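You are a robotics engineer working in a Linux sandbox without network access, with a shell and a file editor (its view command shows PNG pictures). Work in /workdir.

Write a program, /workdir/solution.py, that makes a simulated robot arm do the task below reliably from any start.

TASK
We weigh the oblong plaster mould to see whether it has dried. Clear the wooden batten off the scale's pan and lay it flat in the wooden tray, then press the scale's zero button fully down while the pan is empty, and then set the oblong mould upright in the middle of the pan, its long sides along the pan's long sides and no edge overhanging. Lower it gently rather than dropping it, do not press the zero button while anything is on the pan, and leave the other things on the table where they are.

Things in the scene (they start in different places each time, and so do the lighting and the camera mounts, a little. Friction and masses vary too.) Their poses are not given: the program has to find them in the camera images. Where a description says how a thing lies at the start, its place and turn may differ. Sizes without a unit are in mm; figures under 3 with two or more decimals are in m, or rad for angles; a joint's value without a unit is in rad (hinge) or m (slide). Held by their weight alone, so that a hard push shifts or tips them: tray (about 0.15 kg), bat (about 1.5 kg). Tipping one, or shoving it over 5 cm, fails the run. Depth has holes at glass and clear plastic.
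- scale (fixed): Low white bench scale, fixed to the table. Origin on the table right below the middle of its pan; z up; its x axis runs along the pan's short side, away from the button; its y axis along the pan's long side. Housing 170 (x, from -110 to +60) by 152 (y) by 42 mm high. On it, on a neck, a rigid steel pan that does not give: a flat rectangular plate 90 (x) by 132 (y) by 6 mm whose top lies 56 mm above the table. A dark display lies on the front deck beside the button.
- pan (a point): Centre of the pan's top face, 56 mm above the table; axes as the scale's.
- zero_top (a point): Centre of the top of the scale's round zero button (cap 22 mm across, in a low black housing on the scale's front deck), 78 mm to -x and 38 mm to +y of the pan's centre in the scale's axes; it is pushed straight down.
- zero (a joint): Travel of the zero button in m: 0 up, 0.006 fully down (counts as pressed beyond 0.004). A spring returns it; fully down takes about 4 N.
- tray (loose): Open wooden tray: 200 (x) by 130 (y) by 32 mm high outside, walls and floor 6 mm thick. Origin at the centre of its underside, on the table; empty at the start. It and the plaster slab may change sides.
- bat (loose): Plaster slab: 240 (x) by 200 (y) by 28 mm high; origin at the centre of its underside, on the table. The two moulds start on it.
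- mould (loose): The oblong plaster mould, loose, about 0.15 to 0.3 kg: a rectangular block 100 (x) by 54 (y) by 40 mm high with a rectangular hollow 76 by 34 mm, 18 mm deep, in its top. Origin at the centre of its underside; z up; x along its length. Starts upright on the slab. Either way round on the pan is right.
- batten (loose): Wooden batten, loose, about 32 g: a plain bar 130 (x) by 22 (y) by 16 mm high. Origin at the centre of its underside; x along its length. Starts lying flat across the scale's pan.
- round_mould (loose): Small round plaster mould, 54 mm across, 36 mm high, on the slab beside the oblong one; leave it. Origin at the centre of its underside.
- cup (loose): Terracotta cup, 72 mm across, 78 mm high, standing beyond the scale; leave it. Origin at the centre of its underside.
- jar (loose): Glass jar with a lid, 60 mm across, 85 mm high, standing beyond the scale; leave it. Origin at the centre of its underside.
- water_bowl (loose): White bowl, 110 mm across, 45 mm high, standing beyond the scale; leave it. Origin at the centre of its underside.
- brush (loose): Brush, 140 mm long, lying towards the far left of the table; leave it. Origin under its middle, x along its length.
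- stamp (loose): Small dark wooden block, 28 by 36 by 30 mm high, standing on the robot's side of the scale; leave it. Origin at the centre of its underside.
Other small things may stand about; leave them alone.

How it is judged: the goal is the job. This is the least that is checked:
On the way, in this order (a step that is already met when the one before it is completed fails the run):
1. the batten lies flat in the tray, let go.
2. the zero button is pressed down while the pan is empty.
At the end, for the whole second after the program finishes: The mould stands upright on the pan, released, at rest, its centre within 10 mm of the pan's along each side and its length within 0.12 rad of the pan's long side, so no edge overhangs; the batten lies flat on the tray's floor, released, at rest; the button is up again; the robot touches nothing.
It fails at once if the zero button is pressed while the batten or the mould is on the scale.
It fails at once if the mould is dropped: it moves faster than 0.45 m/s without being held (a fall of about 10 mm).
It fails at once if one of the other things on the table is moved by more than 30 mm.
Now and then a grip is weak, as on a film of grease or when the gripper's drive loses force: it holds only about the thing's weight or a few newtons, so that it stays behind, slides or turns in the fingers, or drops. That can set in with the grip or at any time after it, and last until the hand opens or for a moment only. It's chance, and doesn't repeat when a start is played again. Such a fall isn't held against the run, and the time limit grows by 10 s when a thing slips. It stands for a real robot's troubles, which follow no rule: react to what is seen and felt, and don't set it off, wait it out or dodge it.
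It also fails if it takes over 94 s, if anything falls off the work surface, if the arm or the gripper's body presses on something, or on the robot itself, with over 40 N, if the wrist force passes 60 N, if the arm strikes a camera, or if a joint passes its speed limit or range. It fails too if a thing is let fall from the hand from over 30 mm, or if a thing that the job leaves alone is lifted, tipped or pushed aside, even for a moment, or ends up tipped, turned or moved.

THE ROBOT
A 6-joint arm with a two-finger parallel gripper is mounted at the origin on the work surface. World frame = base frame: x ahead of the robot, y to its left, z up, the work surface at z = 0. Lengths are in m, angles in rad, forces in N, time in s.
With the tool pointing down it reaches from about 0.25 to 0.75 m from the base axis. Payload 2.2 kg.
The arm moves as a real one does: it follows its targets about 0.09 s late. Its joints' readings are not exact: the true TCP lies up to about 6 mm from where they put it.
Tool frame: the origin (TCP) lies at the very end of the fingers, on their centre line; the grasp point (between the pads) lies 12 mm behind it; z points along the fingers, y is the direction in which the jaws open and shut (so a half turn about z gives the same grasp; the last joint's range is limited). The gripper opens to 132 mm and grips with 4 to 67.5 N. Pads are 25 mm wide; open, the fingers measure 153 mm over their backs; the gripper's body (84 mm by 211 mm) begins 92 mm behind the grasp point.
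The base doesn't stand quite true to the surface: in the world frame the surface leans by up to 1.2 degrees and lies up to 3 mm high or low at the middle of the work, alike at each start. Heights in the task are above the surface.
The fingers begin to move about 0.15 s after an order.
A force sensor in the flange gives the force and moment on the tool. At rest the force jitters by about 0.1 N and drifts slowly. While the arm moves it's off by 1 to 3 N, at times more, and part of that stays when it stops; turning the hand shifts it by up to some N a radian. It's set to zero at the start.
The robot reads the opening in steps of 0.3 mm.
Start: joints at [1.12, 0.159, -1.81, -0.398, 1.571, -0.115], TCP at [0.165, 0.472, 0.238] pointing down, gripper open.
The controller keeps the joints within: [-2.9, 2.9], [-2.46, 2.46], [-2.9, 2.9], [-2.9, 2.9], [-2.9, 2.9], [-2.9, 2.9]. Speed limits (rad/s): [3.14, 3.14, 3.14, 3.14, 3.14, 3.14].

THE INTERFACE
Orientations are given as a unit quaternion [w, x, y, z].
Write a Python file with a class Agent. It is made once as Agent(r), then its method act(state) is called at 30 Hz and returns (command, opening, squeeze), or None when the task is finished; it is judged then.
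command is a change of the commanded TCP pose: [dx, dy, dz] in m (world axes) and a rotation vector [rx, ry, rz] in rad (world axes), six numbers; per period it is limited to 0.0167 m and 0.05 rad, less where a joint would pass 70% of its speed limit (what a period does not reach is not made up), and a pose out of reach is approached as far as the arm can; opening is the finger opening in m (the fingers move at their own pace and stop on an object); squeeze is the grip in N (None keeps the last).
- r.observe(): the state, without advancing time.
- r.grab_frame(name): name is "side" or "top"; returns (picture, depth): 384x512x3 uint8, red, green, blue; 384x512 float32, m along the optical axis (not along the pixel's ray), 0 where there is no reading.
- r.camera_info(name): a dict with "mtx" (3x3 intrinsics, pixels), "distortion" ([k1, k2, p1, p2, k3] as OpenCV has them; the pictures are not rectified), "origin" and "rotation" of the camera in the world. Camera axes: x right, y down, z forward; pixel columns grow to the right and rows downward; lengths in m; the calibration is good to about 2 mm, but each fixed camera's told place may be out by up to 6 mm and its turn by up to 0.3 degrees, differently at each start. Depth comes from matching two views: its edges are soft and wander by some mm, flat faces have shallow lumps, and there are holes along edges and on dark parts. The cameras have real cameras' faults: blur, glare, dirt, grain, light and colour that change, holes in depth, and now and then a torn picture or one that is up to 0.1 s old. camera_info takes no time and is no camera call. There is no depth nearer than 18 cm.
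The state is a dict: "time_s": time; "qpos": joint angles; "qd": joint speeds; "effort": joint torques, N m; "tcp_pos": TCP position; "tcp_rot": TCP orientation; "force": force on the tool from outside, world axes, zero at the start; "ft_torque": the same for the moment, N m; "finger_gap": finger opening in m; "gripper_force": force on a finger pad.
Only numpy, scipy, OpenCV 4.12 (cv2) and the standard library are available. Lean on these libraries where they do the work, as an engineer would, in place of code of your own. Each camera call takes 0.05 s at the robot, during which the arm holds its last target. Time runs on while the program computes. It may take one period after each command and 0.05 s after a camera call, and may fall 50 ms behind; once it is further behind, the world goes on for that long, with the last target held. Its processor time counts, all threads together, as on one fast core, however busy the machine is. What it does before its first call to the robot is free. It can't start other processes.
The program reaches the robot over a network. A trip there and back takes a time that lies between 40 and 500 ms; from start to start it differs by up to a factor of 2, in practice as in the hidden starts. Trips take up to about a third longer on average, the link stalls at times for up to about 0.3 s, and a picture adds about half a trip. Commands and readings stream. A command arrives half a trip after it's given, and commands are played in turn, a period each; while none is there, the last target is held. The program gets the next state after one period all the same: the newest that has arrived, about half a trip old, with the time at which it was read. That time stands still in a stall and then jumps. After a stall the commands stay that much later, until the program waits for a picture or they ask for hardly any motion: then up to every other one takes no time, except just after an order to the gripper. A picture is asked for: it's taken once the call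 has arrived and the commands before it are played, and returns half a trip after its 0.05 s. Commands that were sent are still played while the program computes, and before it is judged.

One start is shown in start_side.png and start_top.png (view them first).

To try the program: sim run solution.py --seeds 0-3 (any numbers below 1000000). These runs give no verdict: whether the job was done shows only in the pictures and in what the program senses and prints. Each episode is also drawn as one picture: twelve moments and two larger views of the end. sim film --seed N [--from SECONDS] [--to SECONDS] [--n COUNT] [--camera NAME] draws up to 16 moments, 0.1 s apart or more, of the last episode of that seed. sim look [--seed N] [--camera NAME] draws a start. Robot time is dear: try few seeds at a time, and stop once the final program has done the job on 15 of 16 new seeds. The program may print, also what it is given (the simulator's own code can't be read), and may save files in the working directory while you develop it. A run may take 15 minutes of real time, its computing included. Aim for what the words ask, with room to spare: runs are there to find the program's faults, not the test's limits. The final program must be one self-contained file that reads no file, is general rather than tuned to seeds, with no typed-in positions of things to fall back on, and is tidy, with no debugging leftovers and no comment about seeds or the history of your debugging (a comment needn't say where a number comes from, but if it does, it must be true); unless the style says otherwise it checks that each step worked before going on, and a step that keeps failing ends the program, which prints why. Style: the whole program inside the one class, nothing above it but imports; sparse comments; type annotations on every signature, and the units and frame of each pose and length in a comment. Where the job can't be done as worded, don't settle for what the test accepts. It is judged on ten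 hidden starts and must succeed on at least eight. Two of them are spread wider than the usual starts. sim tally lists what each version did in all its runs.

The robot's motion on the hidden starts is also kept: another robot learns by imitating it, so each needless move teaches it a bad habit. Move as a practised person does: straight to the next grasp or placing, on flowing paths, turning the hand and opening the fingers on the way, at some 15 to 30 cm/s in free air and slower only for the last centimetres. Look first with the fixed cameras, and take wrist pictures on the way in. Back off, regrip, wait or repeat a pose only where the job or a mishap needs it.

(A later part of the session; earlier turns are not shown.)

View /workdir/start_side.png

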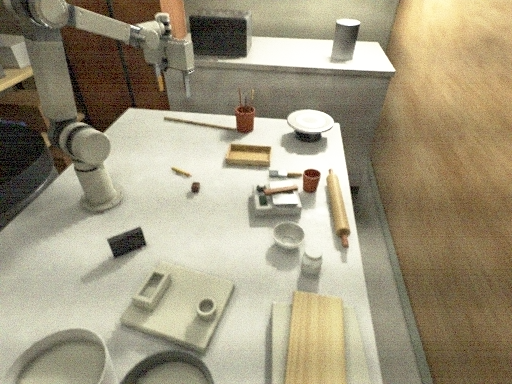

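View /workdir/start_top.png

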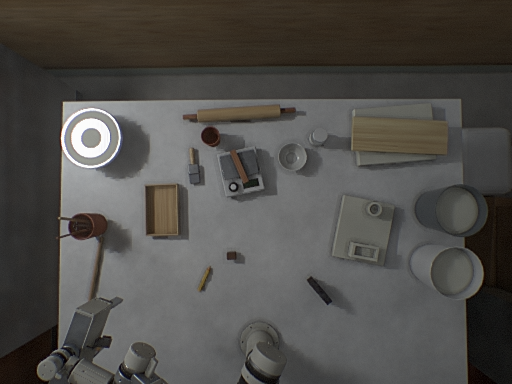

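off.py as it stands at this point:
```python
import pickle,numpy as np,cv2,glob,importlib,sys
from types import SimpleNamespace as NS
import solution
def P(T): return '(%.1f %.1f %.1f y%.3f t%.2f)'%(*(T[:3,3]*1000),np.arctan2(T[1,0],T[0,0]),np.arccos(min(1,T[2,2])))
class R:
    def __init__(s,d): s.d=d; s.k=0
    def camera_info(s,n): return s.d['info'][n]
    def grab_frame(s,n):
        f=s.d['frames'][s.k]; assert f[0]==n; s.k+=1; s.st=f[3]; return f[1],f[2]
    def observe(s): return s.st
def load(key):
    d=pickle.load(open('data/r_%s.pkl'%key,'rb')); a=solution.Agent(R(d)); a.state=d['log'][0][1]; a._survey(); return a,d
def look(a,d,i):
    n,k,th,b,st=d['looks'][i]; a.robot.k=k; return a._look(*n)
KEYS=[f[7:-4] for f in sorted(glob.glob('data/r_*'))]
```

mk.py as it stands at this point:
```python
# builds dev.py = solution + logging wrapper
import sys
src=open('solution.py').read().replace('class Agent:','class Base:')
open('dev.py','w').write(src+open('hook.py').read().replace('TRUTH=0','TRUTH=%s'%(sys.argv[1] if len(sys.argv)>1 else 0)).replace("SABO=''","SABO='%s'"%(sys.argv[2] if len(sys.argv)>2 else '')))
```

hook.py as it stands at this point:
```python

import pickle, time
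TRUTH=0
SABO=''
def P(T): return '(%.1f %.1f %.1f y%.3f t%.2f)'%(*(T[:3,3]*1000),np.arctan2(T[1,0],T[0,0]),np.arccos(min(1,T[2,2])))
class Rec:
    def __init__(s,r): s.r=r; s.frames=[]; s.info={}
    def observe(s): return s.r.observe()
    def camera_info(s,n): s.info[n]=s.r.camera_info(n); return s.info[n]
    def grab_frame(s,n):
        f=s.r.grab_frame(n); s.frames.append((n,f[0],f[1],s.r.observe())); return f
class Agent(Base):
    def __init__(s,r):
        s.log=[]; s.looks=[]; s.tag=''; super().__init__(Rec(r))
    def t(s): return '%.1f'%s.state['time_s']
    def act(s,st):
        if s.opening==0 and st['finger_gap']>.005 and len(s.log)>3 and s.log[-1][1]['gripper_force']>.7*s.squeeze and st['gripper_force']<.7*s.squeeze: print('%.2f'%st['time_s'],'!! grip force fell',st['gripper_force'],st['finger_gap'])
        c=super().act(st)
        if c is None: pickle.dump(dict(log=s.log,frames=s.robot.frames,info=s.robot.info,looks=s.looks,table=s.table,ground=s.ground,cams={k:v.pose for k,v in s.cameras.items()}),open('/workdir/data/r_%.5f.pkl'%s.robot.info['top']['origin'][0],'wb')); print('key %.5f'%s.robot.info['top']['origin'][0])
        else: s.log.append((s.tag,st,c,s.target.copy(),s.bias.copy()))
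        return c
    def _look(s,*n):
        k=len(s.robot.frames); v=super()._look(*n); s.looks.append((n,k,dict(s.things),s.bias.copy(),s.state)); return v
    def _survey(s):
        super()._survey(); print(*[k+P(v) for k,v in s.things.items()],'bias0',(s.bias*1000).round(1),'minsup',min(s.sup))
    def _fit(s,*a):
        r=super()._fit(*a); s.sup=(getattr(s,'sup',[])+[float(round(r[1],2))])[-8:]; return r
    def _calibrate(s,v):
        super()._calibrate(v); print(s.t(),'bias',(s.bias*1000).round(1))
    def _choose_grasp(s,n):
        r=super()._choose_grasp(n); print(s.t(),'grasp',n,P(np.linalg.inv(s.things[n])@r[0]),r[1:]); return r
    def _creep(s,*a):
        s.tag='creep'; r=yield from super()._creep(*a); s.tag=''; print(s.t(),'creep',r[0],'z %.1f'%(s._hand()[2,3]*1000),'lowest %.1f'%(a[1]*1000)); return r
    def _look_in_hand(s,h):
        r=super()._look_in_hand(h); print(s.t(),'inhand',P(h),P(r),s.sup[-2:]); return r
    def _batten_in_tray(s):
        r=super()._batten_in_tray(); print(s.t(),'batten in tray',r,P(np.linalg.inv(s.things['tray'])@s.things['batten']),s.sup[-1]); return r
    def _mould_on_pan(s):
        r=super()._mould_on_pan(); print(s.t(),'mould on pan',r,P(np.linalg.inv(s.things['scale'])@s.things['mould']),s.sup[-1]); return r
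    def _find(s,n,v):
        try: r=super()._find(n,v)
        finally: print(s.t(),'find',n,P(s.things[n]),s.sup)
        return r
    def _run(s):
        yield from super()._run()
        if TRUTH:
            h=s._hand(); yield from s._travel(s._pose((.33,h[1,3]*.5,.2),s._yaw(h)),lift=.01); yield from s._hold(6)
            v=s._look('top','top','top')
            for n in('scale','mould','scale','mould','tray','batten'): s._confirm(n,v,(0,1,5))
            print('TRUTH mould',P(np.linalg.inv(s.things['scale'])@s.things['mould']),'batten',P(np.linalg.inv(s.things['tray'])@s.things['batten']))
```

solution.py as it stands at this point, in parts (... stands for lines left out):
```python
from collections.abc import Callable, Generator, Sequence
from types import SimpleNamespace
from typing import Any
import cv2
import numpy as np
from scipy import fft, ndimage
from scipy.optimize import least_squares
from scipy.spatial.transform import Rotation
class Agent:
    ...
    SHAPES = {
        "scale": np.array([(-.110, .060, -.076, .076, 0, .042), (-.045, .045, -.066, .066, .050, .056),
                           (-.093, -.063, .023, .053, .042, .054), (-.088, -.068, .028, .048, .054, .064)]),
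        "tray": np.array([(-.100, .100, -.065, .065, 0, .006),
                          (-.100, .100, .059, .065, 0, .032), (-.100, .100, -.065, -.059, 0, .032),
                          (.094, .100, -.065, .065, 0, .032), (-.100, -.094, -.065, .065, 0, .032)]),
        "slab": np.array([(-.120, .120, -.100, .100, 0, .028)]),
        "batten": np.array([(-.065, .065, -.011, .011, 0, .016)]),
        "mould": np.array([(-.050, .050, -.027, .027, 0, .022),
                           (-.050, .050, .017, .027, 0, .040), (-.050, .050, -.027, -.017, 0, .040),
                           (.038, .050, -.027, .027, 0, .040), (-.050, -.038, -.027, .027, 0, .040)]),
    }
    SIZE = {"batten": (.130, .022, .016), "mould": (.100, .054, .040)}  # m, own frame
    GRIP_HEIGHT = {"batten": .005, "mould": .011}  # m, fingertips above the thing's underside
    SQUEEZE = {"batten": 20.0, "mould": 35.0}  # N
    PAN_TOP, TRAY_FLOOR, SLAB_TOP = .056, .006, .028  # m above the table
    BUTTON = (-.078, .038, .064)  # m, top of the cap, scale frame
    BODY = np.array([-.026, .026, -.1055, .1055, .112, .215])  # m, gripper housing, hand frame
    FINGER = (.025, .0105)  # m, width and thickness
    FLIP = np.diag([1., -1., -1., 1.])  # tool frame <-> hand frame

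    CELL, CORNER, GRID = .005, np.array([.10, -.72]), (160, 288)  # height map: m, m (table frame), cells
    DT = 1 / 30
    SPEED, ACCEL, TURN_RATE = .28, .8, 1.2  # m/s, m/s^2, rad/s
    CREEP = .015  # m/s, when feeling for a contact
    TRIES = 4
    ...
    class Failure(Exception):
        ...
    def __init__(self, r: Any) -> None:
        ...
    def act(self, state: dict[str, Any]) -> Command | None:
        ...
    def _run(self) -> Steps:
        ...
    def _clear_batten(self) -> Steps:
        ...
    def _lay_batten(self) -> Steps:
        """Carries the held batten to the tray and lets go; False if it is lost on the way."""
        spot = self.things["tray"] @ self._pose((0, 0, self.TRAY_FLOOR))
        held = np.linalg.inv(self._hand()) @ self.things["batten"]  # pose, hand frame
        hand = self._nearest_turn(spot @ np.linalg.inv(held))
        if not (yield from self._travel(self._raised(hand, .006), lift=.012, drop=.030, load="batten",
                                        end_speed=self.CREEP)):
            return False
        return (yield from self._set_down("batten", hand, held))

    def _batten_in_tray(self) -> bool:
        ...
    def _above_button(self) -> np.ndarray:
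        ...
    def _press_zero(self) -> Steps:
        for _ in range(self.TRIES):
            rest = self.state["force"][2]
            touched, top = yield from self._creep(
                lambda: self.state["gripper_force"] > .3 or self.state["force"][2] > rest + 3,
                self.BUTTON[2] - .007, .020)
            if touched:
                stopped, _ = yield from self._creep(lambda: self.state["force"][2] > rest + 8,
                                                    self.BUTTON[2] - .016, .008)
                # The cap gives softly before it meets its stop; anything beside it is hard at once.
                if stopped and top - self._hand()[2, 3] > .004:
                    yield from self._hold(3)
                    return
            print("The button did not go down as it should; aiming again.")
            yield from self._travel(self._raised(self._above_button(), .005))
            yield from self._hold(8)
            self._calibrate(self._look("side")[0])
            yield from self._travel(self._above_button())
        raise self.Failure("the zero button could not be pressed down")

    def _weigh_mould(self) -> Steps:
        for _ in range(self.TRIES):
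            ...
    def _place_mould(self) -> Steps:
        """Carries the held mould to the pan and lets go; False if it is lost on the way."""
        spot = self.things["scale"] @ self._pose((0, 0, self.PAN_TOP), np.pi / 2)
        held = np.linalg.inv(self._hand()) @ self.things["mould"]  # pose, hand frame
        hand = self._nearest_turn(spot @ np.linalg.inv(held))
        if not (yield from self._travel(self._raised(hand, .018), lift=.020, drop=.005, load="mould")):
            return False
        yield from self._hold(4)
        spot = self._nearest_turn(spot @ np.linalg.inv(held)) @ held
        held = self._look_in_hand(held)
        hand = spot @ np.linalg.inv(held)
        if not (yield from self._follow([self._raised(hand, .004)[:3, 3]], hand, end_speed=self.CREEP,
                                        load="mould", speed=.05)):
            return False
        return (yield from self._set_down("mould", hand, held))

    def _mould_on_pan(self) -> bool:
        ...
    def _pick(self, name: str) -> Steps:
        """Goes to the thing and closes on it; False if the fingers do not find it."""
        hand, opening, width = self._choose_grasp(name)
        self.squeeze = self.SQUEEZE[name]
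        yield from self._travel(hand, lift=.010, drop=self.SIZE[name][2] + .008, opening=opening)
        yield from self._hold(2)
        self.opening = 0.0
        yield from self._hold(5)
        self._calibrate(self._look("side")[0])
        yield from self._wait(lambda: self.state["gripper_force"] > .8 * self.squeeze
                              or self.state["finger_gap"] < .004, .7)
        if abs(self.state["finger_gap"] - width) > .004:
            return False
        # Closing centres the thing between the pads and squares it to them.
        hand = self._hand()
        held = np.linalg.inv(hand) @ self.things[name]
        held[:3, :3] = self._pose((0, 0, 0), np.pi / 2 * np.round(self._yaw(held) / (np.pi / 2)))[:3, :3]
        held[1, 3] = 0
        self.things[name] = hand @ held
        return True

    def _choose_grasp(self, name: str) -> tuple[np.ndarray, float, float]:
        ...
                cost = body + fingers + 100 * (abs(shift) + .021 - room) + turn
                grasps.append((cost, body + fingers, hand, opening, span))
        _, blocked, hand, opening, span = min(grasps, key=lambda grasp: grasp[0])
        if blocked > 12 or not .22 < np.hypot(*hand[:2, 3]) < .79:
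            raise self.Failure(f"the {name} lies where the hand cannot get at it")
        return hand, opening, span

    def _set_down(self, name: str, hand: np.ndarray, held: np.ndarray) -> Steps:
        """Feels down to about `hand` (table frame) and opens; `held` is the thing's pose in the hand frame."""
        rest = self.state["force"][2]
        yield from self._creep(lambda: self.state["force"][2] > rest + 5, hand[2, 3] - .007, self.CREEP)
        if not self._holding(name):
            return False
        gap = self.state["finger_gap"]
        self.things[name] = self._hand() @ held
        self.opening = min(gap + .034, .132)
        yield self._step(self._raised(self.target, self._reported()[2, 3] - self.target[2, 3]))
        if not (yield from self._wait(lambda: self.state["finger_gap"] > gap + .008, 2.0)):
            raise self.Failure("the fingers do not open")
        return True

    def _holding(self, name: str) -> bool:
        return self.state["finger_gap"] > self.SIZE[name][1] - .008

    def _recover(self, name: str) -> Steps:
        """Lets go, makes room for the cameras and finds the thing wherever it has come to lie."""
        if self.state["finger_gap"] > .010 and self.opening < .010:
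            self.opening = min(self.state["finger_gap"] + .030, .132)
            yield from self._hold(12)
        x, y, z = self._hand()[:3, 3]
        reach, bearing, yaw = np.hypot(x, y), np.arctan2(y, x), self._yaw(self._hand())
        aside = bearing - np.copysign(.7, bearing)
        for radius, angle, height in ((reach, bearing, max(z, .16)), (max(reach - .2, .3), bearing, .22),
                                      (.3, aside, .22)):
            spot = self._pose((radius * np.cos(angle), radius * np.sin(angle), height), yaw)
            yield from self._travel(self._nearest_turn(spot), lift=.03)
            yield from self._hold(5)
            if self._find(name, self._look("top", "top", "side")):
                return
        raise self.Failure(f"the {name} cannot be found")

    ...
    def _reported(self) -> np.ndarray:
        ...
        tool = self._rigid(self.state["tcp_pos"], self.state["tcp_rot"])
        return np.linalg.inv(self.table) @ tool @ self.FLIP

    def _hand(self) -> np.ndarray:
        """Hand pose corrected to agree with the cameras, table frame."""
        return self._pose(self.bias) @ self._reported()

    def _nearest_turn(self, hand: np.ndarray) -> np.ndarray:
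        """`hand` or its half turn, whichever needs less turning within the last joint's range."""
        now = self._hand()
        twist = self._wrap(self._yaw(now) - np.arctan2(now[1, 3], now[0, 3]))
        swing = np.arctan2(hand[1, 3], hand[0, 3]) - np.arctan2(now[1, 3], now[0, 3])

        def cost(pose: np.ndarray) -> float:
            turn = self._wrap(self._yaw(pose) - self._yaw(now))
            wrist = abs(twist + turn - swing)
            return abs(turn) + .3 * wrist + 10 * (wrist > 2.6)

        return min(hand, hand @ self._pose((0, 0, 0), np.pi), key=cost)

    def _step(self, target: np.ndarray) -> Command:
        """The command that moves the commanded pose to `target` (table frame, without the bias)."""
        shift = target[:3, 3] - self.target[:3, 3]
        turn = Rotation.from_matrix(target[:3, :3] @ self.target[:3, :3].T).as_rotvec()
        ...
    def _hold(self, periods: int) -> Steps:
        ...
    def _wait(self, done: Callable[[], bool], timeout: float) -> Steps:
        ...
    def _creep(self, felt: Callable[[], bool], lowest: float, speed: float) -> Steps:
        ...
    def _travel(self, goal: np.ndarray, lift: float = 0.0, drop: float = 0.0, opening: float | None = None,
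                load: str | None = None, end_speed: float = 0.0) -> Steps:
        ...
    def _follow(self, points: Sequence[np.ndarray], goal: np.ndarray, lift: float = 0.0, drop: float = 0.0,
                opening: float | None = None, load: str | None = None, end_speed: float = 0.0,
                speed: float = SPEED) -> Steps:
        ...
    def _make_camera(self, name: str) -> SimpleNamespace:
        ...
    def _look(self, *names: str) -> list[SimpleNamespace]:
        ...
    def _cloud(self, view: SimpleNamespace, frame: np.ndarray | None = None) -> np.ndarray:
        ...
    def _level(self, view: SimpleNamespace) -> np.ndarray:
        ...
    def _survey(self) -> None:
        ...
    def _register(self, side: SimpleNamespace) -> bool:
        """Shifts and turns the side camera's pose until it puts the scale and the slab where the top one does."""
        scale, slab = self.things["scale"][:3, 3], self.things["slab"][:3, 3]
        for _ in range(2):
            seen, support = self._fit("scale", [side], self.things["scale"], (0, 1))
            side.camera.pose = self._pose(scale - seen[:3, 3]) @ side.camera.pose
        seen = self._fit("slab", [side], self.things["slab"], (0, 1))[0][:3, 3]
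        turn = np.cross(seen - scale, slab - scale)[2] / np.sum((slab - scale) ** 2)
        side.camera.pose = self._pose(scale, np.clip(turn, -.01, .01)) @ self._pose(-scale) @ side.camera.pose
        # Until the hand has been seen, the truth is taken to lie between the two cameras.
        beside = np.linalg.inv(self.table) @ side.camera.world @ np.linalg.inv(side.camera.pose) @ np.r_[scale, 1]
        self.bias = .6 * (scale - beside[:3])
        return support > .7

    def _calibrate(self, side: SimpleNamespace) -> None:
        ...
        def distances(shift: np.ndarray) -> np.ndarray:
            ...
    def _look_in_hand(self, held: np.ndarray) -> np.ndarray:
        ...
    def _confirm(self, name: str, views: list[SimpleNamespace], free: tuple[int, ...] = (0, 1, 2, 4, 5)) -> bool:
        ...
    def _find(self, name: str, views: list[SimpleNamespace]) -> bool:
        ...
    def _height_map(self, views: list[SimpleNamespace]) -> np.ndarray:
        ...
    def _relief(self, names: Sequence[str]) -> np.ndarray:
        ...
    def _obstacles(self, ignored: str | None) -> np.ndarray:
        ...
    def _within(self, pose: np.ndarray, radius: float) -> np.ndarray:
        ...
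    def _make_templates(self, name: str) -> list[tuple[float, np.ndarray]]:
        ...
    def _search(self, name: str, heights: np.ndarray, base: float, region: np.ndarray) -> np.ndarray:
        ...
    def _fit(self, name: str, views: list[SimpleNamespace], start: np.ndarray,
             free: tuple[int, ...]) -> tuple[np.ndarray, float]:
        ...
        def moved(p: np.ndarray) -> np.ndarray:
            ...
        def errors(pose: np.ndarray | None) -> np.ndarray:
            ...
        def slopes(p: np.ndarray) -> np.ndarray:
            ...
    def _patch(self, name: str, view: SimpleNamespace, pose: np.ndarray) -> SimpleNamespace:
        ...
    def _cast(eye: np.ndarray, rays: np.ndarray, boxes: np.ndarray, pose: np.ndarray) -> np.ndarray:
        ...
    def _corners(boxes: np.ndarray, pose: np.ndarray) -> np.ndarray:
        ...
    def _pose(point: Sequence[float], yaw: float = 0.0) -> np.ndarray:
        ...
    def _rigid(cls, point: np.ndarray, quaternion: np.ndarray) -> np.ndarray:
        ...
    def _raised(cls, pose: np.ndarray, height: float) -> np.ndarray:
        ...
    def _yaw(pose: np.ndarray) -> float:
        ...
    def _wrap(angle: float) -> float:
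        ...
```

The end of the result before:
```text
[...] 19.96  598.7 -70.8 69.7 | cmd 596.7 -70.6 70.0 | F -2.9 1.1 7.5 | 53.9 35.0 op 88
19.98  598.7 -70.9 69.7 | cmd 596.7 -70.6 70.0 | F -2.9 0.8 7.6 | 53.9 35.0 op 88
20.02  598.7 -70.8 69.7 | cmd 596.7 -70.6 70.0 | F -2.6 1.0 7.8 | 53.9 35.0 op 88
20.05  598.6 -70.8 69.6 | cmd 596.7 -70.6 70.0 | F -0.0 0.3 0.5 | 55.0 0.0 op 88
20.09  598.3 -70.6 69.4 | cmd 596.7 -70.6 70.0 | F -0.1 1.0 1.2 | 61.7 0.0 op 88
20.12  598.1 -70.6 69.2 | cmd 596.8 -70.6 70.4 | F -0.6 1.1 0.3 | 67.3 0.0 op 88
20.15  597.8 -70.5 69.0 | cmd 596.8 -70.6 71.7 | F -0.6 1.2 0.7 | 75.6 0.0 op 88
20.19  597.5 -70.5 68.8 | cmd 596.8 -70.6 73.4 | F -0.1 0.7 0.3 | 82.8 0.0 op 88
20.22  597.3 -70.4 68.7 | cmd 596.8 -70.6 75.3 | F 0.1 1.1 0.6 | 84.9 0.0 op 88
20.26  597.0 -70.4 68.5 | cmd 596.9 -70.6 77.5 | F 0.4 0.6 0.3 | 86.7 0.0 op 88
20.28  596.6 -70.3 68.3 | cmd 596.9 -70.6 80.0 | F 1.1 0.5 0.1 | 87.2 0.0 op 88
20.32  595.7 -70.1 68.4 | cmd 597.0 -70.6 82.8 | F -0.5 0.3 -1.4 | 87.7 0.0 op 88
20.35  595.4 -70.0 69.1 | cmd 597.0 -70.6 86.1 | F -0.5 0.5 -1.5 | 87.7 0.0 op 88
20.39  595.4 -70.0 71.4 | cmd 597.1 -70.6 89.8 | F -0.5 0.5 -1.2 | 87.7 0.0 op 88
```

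```bash
cd /workdir; cat > t8.py <<'E'
from off import *
acc=[[],[]]
for key in KEYS:
    a,d=load(key); k=d['looks'][-1][1]; img=np.mean([f[1] for f in d['frames'][k:]],0).astype(np.float32); c=a.cameras['top']
    g=np.arange(-130,131,.5)/1000; X,Y=np.meshgrid(g,g,indexing='ij')
    for j,z in enumerate((.056,.096)):
        T=np.linalg.inv(c.pose)@a.things['scale']; Q=np.stack([X,Y,X*0+z],-1).reshape(-1,3)@T[:3,:3].T+T[:3,3]
        uv=cv2.projectPoints(Q,np.zeros(3),np.zeros(3),c.mtx,c.distortion)[0].reshape(*X.shape,2).astype(np.float32)
        w=cv2.remap(img,uv[...,0],uv[...,1],cv2.INTER_CUBIC); acc[j].append(w/w.mean()*130)
out=[np.mean(x,0) for x in acc]
for o,(r0,r1),(c0,c1) in zip(out,[(52,62),(-25,25)],[(32,42),(-10,10)]):
    gr=o.mean(2); 
    from scipy.signal import find_peaks
    for nm,p in(('x',gr[:,260+2*r0:260+2*r1].mean(1)),('y',gr[260+2*c0:260+2*c1].mean(0))):
        dp=np.gradient(cv2.GaussianBlur(p[None],(0,0),2)[0]); i=find_peaks(abs(dp),height=.7)[0]; print(nm,[(float(g[k]*1000),float(round(dp[k],1))) for k in i])
cv2.imwrite('pics/t.png',np.clip(np.hstack(out)[...,::-1],0,255).astype(np.uint8))
E
python3 t8.py
```

View /workdir/pics/t.png

```text
x [(-118.0, -1.100000023841858), (-106.0, 1.7999999523162842), (-88.5, -2.9000000953674316), (-69.0, 2.5), (-46.0, -2.799999952316284), (46.0, 4.099999904632568), (55.5, -2.0), (62.0, 1.2000000476837158), (76.5, 1.100000023841858)]
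y [(-85.0, -0.699999988079071), (-74.5, 1.0), (-68.5, -2.0999999046325684), (-53.0, 2.5), (44.5, 0.800000011920929), (51.5, -1.7000000476837158), (64.5, 3.0999999046325684), (70.5, 4.699999809265137), (76.5, -3.200000047683716), (93.0, 0.800000011920929)]
x [(-121.0, -0.800000011920929), (-112.0, 1.0), (-107.0, 1.7000000476837158), (-94.0, -4.900000095367432), (-65.0, 3.9000000953674316), (-50.5, -2.0), (-34.5, -1.2000000476837158), (-25.0, 6.300000190734863), (-15.0, -5.699999809265137), (-8.5, 1.7999999523162842), (12.5, -1.600000023841858), (19.5, 5.300000190734863), (29.5, -8.399999618530273), (41.5, 3.299999952316284), (50.5, -1.600000023841858), (61.5, 1.100000023841858), (68.0, 1.2000000476837158)]
y [(-85.0, -0.800000011920929), (-66.0, -1.399999976158142), (-57.5, -1.2000000476837158), (-50.5, 8.600000381469727), (-37.5, -5.0), (-30.5, 1.100000023841858), (-20.5, 1.100000023841858), (15.5, -3.0), (31.0, -1.7999999523162842), (38.0, 9.399999618530273), (51.0, -7.699999809265137), (65.0, 3.299999952316284), (71.5, 3.799999952316284), (76.5, -2.4000000953674316)]
```

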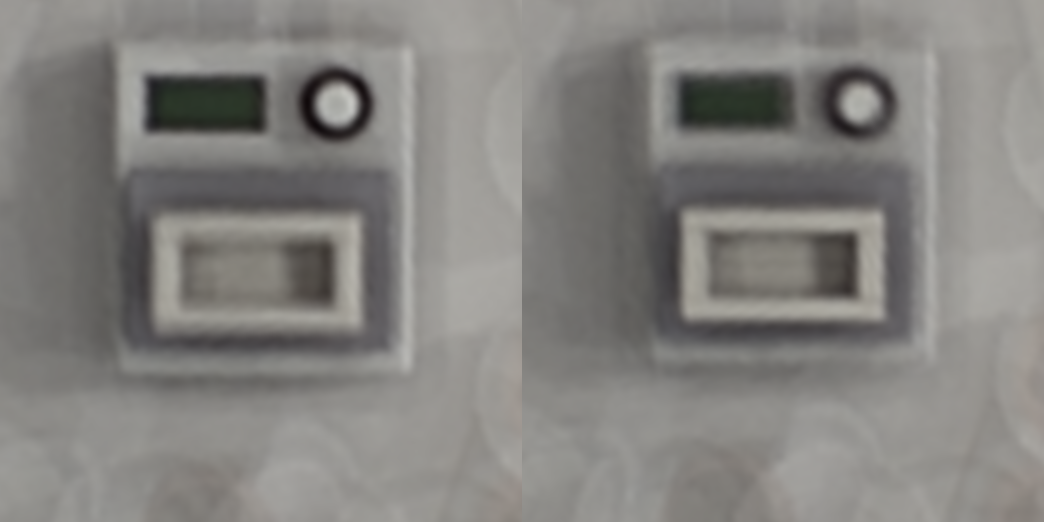

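```bash
cd /workdir; python3 - <<'E'
s=open('solution.py').read()
def rep(a,b):
    global s
    assert s.count(a)==1,a
    s=s.replace(a,b)
rep('.112, .215])','.112, .2175])')
rep('"batten": .005, "mould": .011}','"batten": .006, "mould": .011}')
rep('''    FINGER =''','''    USUAL_BIAS = np.array([-.002, .004, -.003])  # m, table frame: see `bias`
    FINGER =''')
rep('self.bias = .6 * (scale - beside[:3])','self.bias = self.USUAL_BIAS + .6 * (scale - beside[:3])')
rep('''        spot = self.things["tray"] @ self._pose((0, 0, self.TRAY_FLOOR))
        held = np.linalg.inv(self._hand()) @ self.things["batten"]  # pose, hand frame
        hand = self._nearest_turn(spot @ np.linalg.inv(held))
''','''        held = np.linalg.inv(self._hand()) @ self.things["batten"]  # pose, hand frame
        spot = self._nearest_turn(self.things["tray"] @ self._pose((0, 0, self.TRAY_FLOOR)), held)
        hand = spot @ np.linalg.inv(held)
''')
rep('''        return (yield from self._set_down("batten", hand, held))''','''        # A fingertip may be on the light tray's floor, and would drag it along in a wide opening.
        return (yield from self._set_down("batten", hand, held, ease=.003, room=.006))''')
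rep('''        spot = self.things["scale"] @ self._pose((0, 0, self.PAN_TOP), np.pi / 2)
        held = np.linalg.inv(self._hand()) @ self.things["mould"]  # pose, hand frame
        hand = self._nearest_turn(spot @ np.linalg.inv(held))
''','''        held = np.linalg.inv(self._hand()) @ self.things["mould"]  # pose, hand frame
        spot = self._nearest_turn(self.things["scale"] @ self._pose((0, 0, self.PAN_TOP), np.pi / 2), held)
        hand = spot @ np.linalg.inv(held)
''')
rep('''        spot = self._nearest_turn(spot @ np.linalg.inv(held)) @ held
''','')
rep('self._set_down("mould", hand, held))','self._set_down("mould", hand, held, ease=.001, room=.016))')
rep('''        self._calibrate(self._look("side")[0])
        yield from self._wait(lambda: self.state["gripper_force"] > .8 * self.squeeze
                              or self.state["finger_gap"] < .004, .7)
        if abs(self.state["finger_gap"] - width) > .004:
            return False
''','''        if np.linalg.norm(hand[:2, 3] - self.things["scale"][:2, 3]) < .12:
            self._calibrate(self._look("side")[0])
        yield from self._close(width)
        if self._holding(name) and self.state["gripper_force"] < self.squeeze / 3:
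            print("The grip is weak; gripping afresh.")
            yield from self._open(.008)
            yield from self._close(width)
        if abs(self.state["finger_gap"] - width) > .004:
            return False
''')
rep('''    def _set_down(self, name: str, hand: np.ndarray, held: np.ndarray) -> Steps:
        """Feels down to about `hand` (table frame) and opens; `held` is the thing's pose in the hand frame."""
''','''    def _set_down(self, name: str, hand: np.ndarray, held: np.ndarray, ease: float, room: float) -> Steps:
        """Feels down to about `hand` (table frame), takes the load off by `ease` m and opens by `room` m a side.

        `held` is the thing's pose in the hand frame.
        """
''')
rep('rest + 5, hand','rest + 4.5, hand')
rep('''        gap = self.state["finger_gap"]
        self.things[name] = self._hand() @ held
        self.opening = min(gap + .034, .132)
        yield self._step(self._raised(self.target, self._reported()[2, 3] - self.target[2, 3]))
        if not (yield from self._wait(lambda: self.state["finger_gap"] > gap + .008, 2.0)):
            raise self.Failure("the fingers do not open")
        return True
''','''        self.things[name] = self._hand() @ held
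        yield self._step(self._raised(self.target, self._reported()[2, 3] + ease - self.target[2, 3]))
        yield from self._open(room)
        return True

    def _open(self, room: float) -> Steps:
        """Lets go, opening by `room` m on each side."""
        gap = self.state["finger_gap"]
        self.opening = min(gap + 2 * room, .132)
        if not (yield from self._wait(lambda: self.state["finger_gap"] > min(gap + .003, .130), 2.0)):
            raise self.Failure("the fingers do not open")

    def _close(self, width: float) -> Steps:
        """Closes on something `width` m wide."""
        self.opening = 0.0
        yield from self._wait(lambda: self.state["finger_gap"] < width + .002, 1.5)
        yield from self._wait(lambda: self.state["gripper_force"] > .8 * self.squeeze, .1)
''')
rep('''            self.opening = min(self.state["finger_gap"] + .030, .132)
            yield from self._hold(12)
''','''            yield from self._open(.015)
''')
rep('''    def _nearest_turn(self, hand: np.ndarray) -> np.ndarray:
        """`hand` or its half turn, whichever needs less turning within the last joint's range."""
''','''    def _nearest_turn(self, goal: np.ndarray, held: np.ndarray = np.eye(4)) -> np.ndarray:
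        """`goal` (table frame) or its half turn, whichever needs less turning within the last joint's range.

        The goal is for the hand or, if given, for a thing at the pose `held` in the hand frame.
        """
''')
rep('np.arctan2(hand[1, 3], hand[0, 3]) - np','np.arctan2(goal[1, 3], goal[0, 3]) - np')
rep('self._wrap(self._yaw(pose) - self._yaw(now))','self._wrap(self._yaw(pose) - self._yaw(now @ held))')
rep('min(hand, hand @ self._pose','min(goal, goal @ self._pose')
open('solution.py','w').write(s)
h=open('hook.py').read()
h=h.replace("        if c is None: pickle","""        if c is not None and s.load and s.load[0] in SABO and s.load not in s.did:
            s.n+=1
            if s.n==s.when: s.did.add(s.load); s.until=len(s.log)+8; s.wide=st['finger_gap']+.004; print(s.t(),'** let go',s.load,P(s._hand()))
        if c is not None and len(s.log)<s.until: c=(c[0],s.wide,c[2])
        if c is None: pickle""")
h=h.replace("s.log=[];","s.log=[]; s.load=None; s.did=set(); s.until=0;")
h=h.replace("    def _run(s):","""    def _travel(s,*a,**k):
        s.load=k.get('load'); s.n=0; s.when=int(np.random.default_rng(int(s.table[2,3]*1e9)%9999+len(s.did)).integers(2,50))
        r=yield from super()._travel(*a,**k); s.load=None; return r
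    def _run(s):""")
h=h.replace("            for n in('scale'","            t0=s.things['tray']\n            for n in('scale'").replace("print('TRUTH mould'","print('tray moved',P(np.linalg.inv(t0)@s.things['tray']),'TRUTH mould'")
open('hook.py','w').write(h)
E
python3 mk.py 1 bm; sim run dev.py --seeds 10-15 | grep -v drawn
```

```text
seed 10: ran (31.89 s, 0.68 s of it while the program computed)
  peaks (forces smoothed over 0.04 s; joint_speed as a share of its limit): {'wrist_N': 28.35, 'joint_speed': 0.52}
  printed:
    scale(533.2 40.2 0.0 y-0.251 t0.00) slab(584.1 -218.4 0.0 y0.585 t0.00) tray(507.9 361.3 0.0 y3.057 t0.00) batten(537.2 34.4 56.0 y2.892 t0.00) mould(569.8 -222.6 28.0 y2.476 t0.00) bias0 [-2.1  2.6 -7. ] minsup 0.91
    0.5 grasp batten (-0.0 0.0 6.0 y3.142 t0.00) (0.064, 0.022)
    4.2 bias [-3.   3.1 -3.2]
    4.6 ** let go batten (531.8 35.1 72.1 y-0.249 t0.01)
    4.85 !! grip force fell 0.0 0.022445999999999997
    The batten did not get to the tray's floor; looking for it.
    6.8 find batten (536.3 70.1 58.1 y-0.217 t0.08) [0.93, 0.93, 0.91, 0.79, 0.92, 0.92, 0.91, 0.91]
    6.8 batten in tray False (-54.6 286.0 58.1 y3.008 t0.08) 0.91
    6.8 grasp batten (0.0 0.0 6.0 y-0.000 t0.00) (0.064, 0.022)
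    8.9 bias [-3.8  1.5 -2.1]
    11.9 creep True z 12.1 lowest 7.1
    14.3 batten in tray True (-1.8 0.2 6.2 y-3.119 t0.02) 0.95
    14.9 creep True z 62.3 lowest 57.0
    15.5 creep True z 56.4 lowest 48.0
    15.6 grasp mould (0.0 0.0 11.0 y3.142 t0.00) (0.096, 0.054)
    18.7 ** let go mould (567.3 -221.7 40.5 y-0.666 t0.01)
    18.93 !! grip force fell 0.0 0.055212
    The mould is not where it should be; looking for it.
    20.9 find mould (561.7 -222.2 27.8 y-0.421 t0.03) [0.96, 0.97, 0.81, 0.78, 0.85, 0.86, 0.77, 0.76]
    20.9 mould on pan False (92.7 -247.1 27.8 y-0.170 t0.03) 0.76
    20.9 grasp mould (0.0 -0.0 11.0 y-0.000 t0.00) (0.096, 0.054)
    25.9 bias [-4.2  2.1 -3.2]
    25.9 inhand (-0.3 -0.0 -11.8 y-0.000 t0.00) (-0.2 0.0 -8.2 y-0.000 t0.00) [0.93, 0.93]
    26.6 creep True z 66.9 lowest 57.2
    28.2 mould on pan True (1.4 1.2 55.4 y-1.520 t0.03) 0.92
    Done: batten in the tray, scale zeroed, mould on the pan.
    tray moved (0.4 0.1 0.0 y0.007 t0.00) TRUTH mould (3.5 0.4 55.5 y-1.563 t0.03) batten (1.2 1.6 6.2 y-3.126 t0.02)
    key 0.53563
seed 11: ran (32.59 s, 1.01 s of it while the program computed)
  peaks (forces smoothed over 0.04 s; joint_speed as a share of its limit): {'wrist_N': 23.32, 'joint_speed': 0.35}
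  printed:
    scale(577.2 -107.2 0.0 y-0.327 t0.00) slab(369.6 419.2 0.0 y0.027 t0.00) tray(496.5 -415.3 0.0 y0.022 t0.00) batten(572.9 -104.2 56.0 y2.605 t0.00) mould(337.8 435.4 28.0 y1.461 t0.00) bias0 [-7.3  4.8 -7.1] minsup 0.87
    0.5 grasp batten (0.0 -0.0 6.0 y3.142 t0.00) (0.064, 0.022)
    4.5 bias [-8.9  4.5 -3.9]
    6.3 ** let go batten (505.3 -388.1 96.9 y0.001 t0.01)
    6.49 !! grip force fell 0.0 0.023736
    7.0 creep True z 23.7 lowest 9.1
    The batten did not get to the tray's floor; looking for it.
    8.7 find batten (502.2 -415.8 6.2 y0.047 t0.01) [0.95, 0.97, 0.87, 0.93, 0.97, 0.97, 0.95, 0.96]
    8.7 batten in tray True (7.2 -1.6 6.2 y0.037 t0.01) 0.96
    11.4 creep True z 65.9 lowest 57.0
    12.0 creep True z 59.8 lowest 48.0
    12.1 grasp mould (0.0 0.0 11.0 y0.000 t0.00) (0.096, 0.054)
    15.7 ** let go mould (337.8 436.1 40.1 y1.462 t0.00)
    15.94 !! grip force fell 0.0 0.055985999999999994
    The mould is not where it should be; looking for it.
    17.9 find mould (337.7 435.5 28.0 y1.462 t0.00) [0.51, 0.54, 0.56, 0.53, 0.51, 0.54, 0.57, 0.5]
    20.4 find mould (330.4 431.4 28.4 y1.423 t0.03) [0.95, 0.95, 0.7, 0.71, 0.85, 0.86, 0.74, 0.73]
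    20.4 mould on pan False (-406.7 430.9 28.4 y1.749 t0.03) 0.73
    20.4 grasp mould (0.0 0.0 11.0 y0.000 t0.00) (0.096, 0.054)
    26.6 bias [-7.5  5.1 -6. ]
    26.6 inhand (-0.4 -0.0 -11.6 y-0.000 t0.00) (3.2 -0.0 -7.4 y0.000 t0.00) [0.91, 0.87]
    27.3 creep True z 66.9 lowest 56.4
    28.8 mould on pan True (-1.0 0.3 55.3 y1.610 t0.02) 0.94
    Done: batten in the tray, scale zeroed, mould on the pan.
    tray moved (0.8 -0.8 0.0 y0.016 t0.00) TRUTH mould (1.6 1.5 55.4 y1.579 t0.02) batten (9.8 -1.7 6.1 y-0.004 t0.01)
    key 0.50579
seed 12: ran (9.72 s, 0.33 s of it while the program computed)
  peaks (forces smoothed over 0.04 s; joint_speed as a share of its limit): {'wrist_N': 2.01, 'joint_speed': 0.5}
  printed:
    scale(496.7 -27.2 0.0 y-0.217 t0.00) slab(448.3 -324.2 0.0 y3.035 t0.00) tray(613.2 307.3 0.0 y0.043 t0.00) batten(505.3 -14.4 56.0 y2.335 t0.00) mould(423.1 -363.5 28.0 y2.455 t0.00) bias0 [ 1.9  6.4 -9.2] minsup 0.91
    0.5 grasp batten (-0.0 -0.0 6.0 y0.000 t0.00) (0.064, 0.022)
    4.2 bias [ -2.8   7.6 -10.6]
    5.9 ** let go batten (563.2 162.1 108.7 y1.109 t0.00)
    6.15 !! grip force fell 0.0 0.023219999999999998
    The batten did not get to the tray's floor; looking for it.
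    8.3 find batten (502.9 -16.7 56.0 y2.333 t0.00) [0.95, 0.96, 0.91, 0.87, 0.9, 0.9, 0.91, 0.91]
    Giving up: the batten has fallen over
    key 0.51832
seed 13: ran (36.83 s, 0.73 s of it while the program computed)
  peaks (forces smoothed over 0.04 s; joint_speed as a share of its limit): {'wrist_N': 20.83, 'joint_speed': 0.37}
  printed:
    scale(702.6 120.8 0.0 y-0.164 t0.00) slab(466.1 -283.3 0.0 y2.782 t0.00) tray(433.4 348.4 0.0 y0.162 t0.00) batten(710.1 133.8 56.0 y0.099 t0.00) mould(432.5 -256.5 28.0 y0.287 t0.00) bias0 [ 3.1  6.7 -4.3] minsup 0.91
    0.6 grasp batten (0.0 0.0 6.0 y0.000 t0.00) (0.064, 0.022)
    4.4 bias [ 3.3  7.4 -3.1]
    4.70 !! grip force fell 11.191572546958923 0.021929999999999998
    5.1 ** let go batten (698.9 145.4 100.6 y0.100 t0.01)
    The batten did not get to the tray's floor; looking for it.
    6.6 find batten (710.2 132.9 56.0 y0.097 t0.00) [0.91, 0.93, 0.91, 0.88, 0.59, 0.56, 0.62, 0.62]
    9.1 find batten (707.4 132.4 55.5 y0.076 t0.01) [0.56, 0.62, 0.62, 0.87, 0.89, 0.94, 0.92, 0.92]
    9.1 batten in tray False (236.6 -255.8 55.5 y-0.081 t0.01) 0.92
    9.1 grasp batten (0.0 0.0 6.0 y0.000 t0.00) (0.064, 0.022)
    11.4 bias [ 3.   5.5 -3.1]
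    14.5 creep True z 12.3 lowest 5.7
    16.9 batten in tray True (-0.1 -2.0 8.0 y0.000 t0.04) 0.95
    17.5 creep True z 62.8 lowest 57.0
    18.1 creep True z 56.7 lowest 48.0
    18.2 grasp mould (0.0 0.0 11.0 y0.000 t0.00) (0.096, 0.054)
    22.5 ** let go mould (438.4 -242.6 83.1 y0.302 t0.01)
    22.87 !! grip force fell 0.0 0.055728
    The mould is not where it should be; looking for it.
    25.2 find mould (522.9 -127.5 -0.4 y0.438 t0.04) [0.94, 0.97, 0.81, 0.78, 0.87, 0.89, 0.77, 0.77]
    25.2 mould on pan False (-136.6 -274.4 -0.4 y0.603 t0.04) 0.77
    25.2 grasp mould (0.0 0.0 11.0 y0.000 t0.00) (0.096, 0.054)
    30.2 bias [-2.8  8.3 -0.7]
    30.2 inhand (-0.0 0.0 -11.8 y-0.000 t0.00) (1.9 0.0 -13.1 y0.000 t0.00) [0.85, 0.85]
    30.9 creep True z 71.2 lowest 62.1
    32.5 mould on pan True (5.0 2.0 59.0 y1.560 t0.09) 0.86
    Done: batten in the tray, scale zeroed, mould on the pan.
    tray moved (-1.1 0.5 0.0 y-0.002 t0.00) TRUTH mould (6.5 -0.2 58.9 y1.589 t0.09) batten (-0.4 -3.0 8.0 y-0.005 t0.04)
    key 0.53309
seed 14: ran (9.53 s, 0.34 s of it while the program computed)
  peaks (forces smoothed over 0.04 s; joint_speed as a share of its limit): {'wrist_N': 2.94, 'joint_speed': 0.21}
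  printed:
    scale(669.5 49.4 0.0 y0.239 t0.00) slab(467.9 354.9 0.0 y0.486 t0.00) tray(419.3 -414.8 0.0 y2.923 t0.00) batten(675.6 54.0 56.0 y0.422 t0.00) mould(433.5 360.0 28.0 y2.048 t0.00) bias0 [-2.6  6.7  1.4] minsup 0.89
    0.5 grasp batten (0.0 0.0 6.0 y0.000 t0.00) (0.064, 0.022)
    4.3 bias [-3.9  7.9  2.3]
    5.9 ** let go batten (562.1 -151.0 110.7 y0.166 t0.00)
    6.10 !! grip force fell 0.0 0.023736
    The batten did not get to the tray's floor; looking for it.
    8.1 find batten (675.6 54.1 56.0 y0.419 t0.00) [0.94, 0.94, 0.89, 0.94, 0.95, 0.95, 0.94, 0.96]
    Giving up: the batten has fallen over
    key 0.52991
seed 15: ran (9.97 s, 0.31 s of it while the program computed)
  peaks (forces smoothed over 0.04 s; joint_speed as a share of its limit): {'wrist_N': 16.21, 'joint_speed': 0.27}
  printed:
    scale(593.0 -11.5 0.0 y-0.337 t0.00) slab(497.8 396.4 0.0 y0.400 t0.00) tray(476.8 -244.1 0.0 y0.185 t0.00) batten(601.0 -12.9 56.0 y0.007 t0.00) mould(436.1 395.7 28.0 y2.633 t0.00) bias0 [-2.2  2.8 -0.6] minsup 0.86
    0.6 grasp batten (0.0 0.0 6.0 y-0.000 t0.00) (0.064, 0.022)
    4.5 bias [-5.1  4.2 -2.9]
    5.9 ** let go batten (507.7 -184.1 105.4 y0.153 t0.00)
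    6.09 !! grip force fell 0.017535719816805795 0.022188
    The batten did not get to the tray's floor; looking for it.
    8.5 find batten (601.0 -13.2 56.0 y0.005 t0.00) [0.95, 0.95, 0.86, 0.93, 0.93, 0.94, 0.94, 0.94]
    Giving up: the batten has fallen over
    key 0.50622
6 run
```

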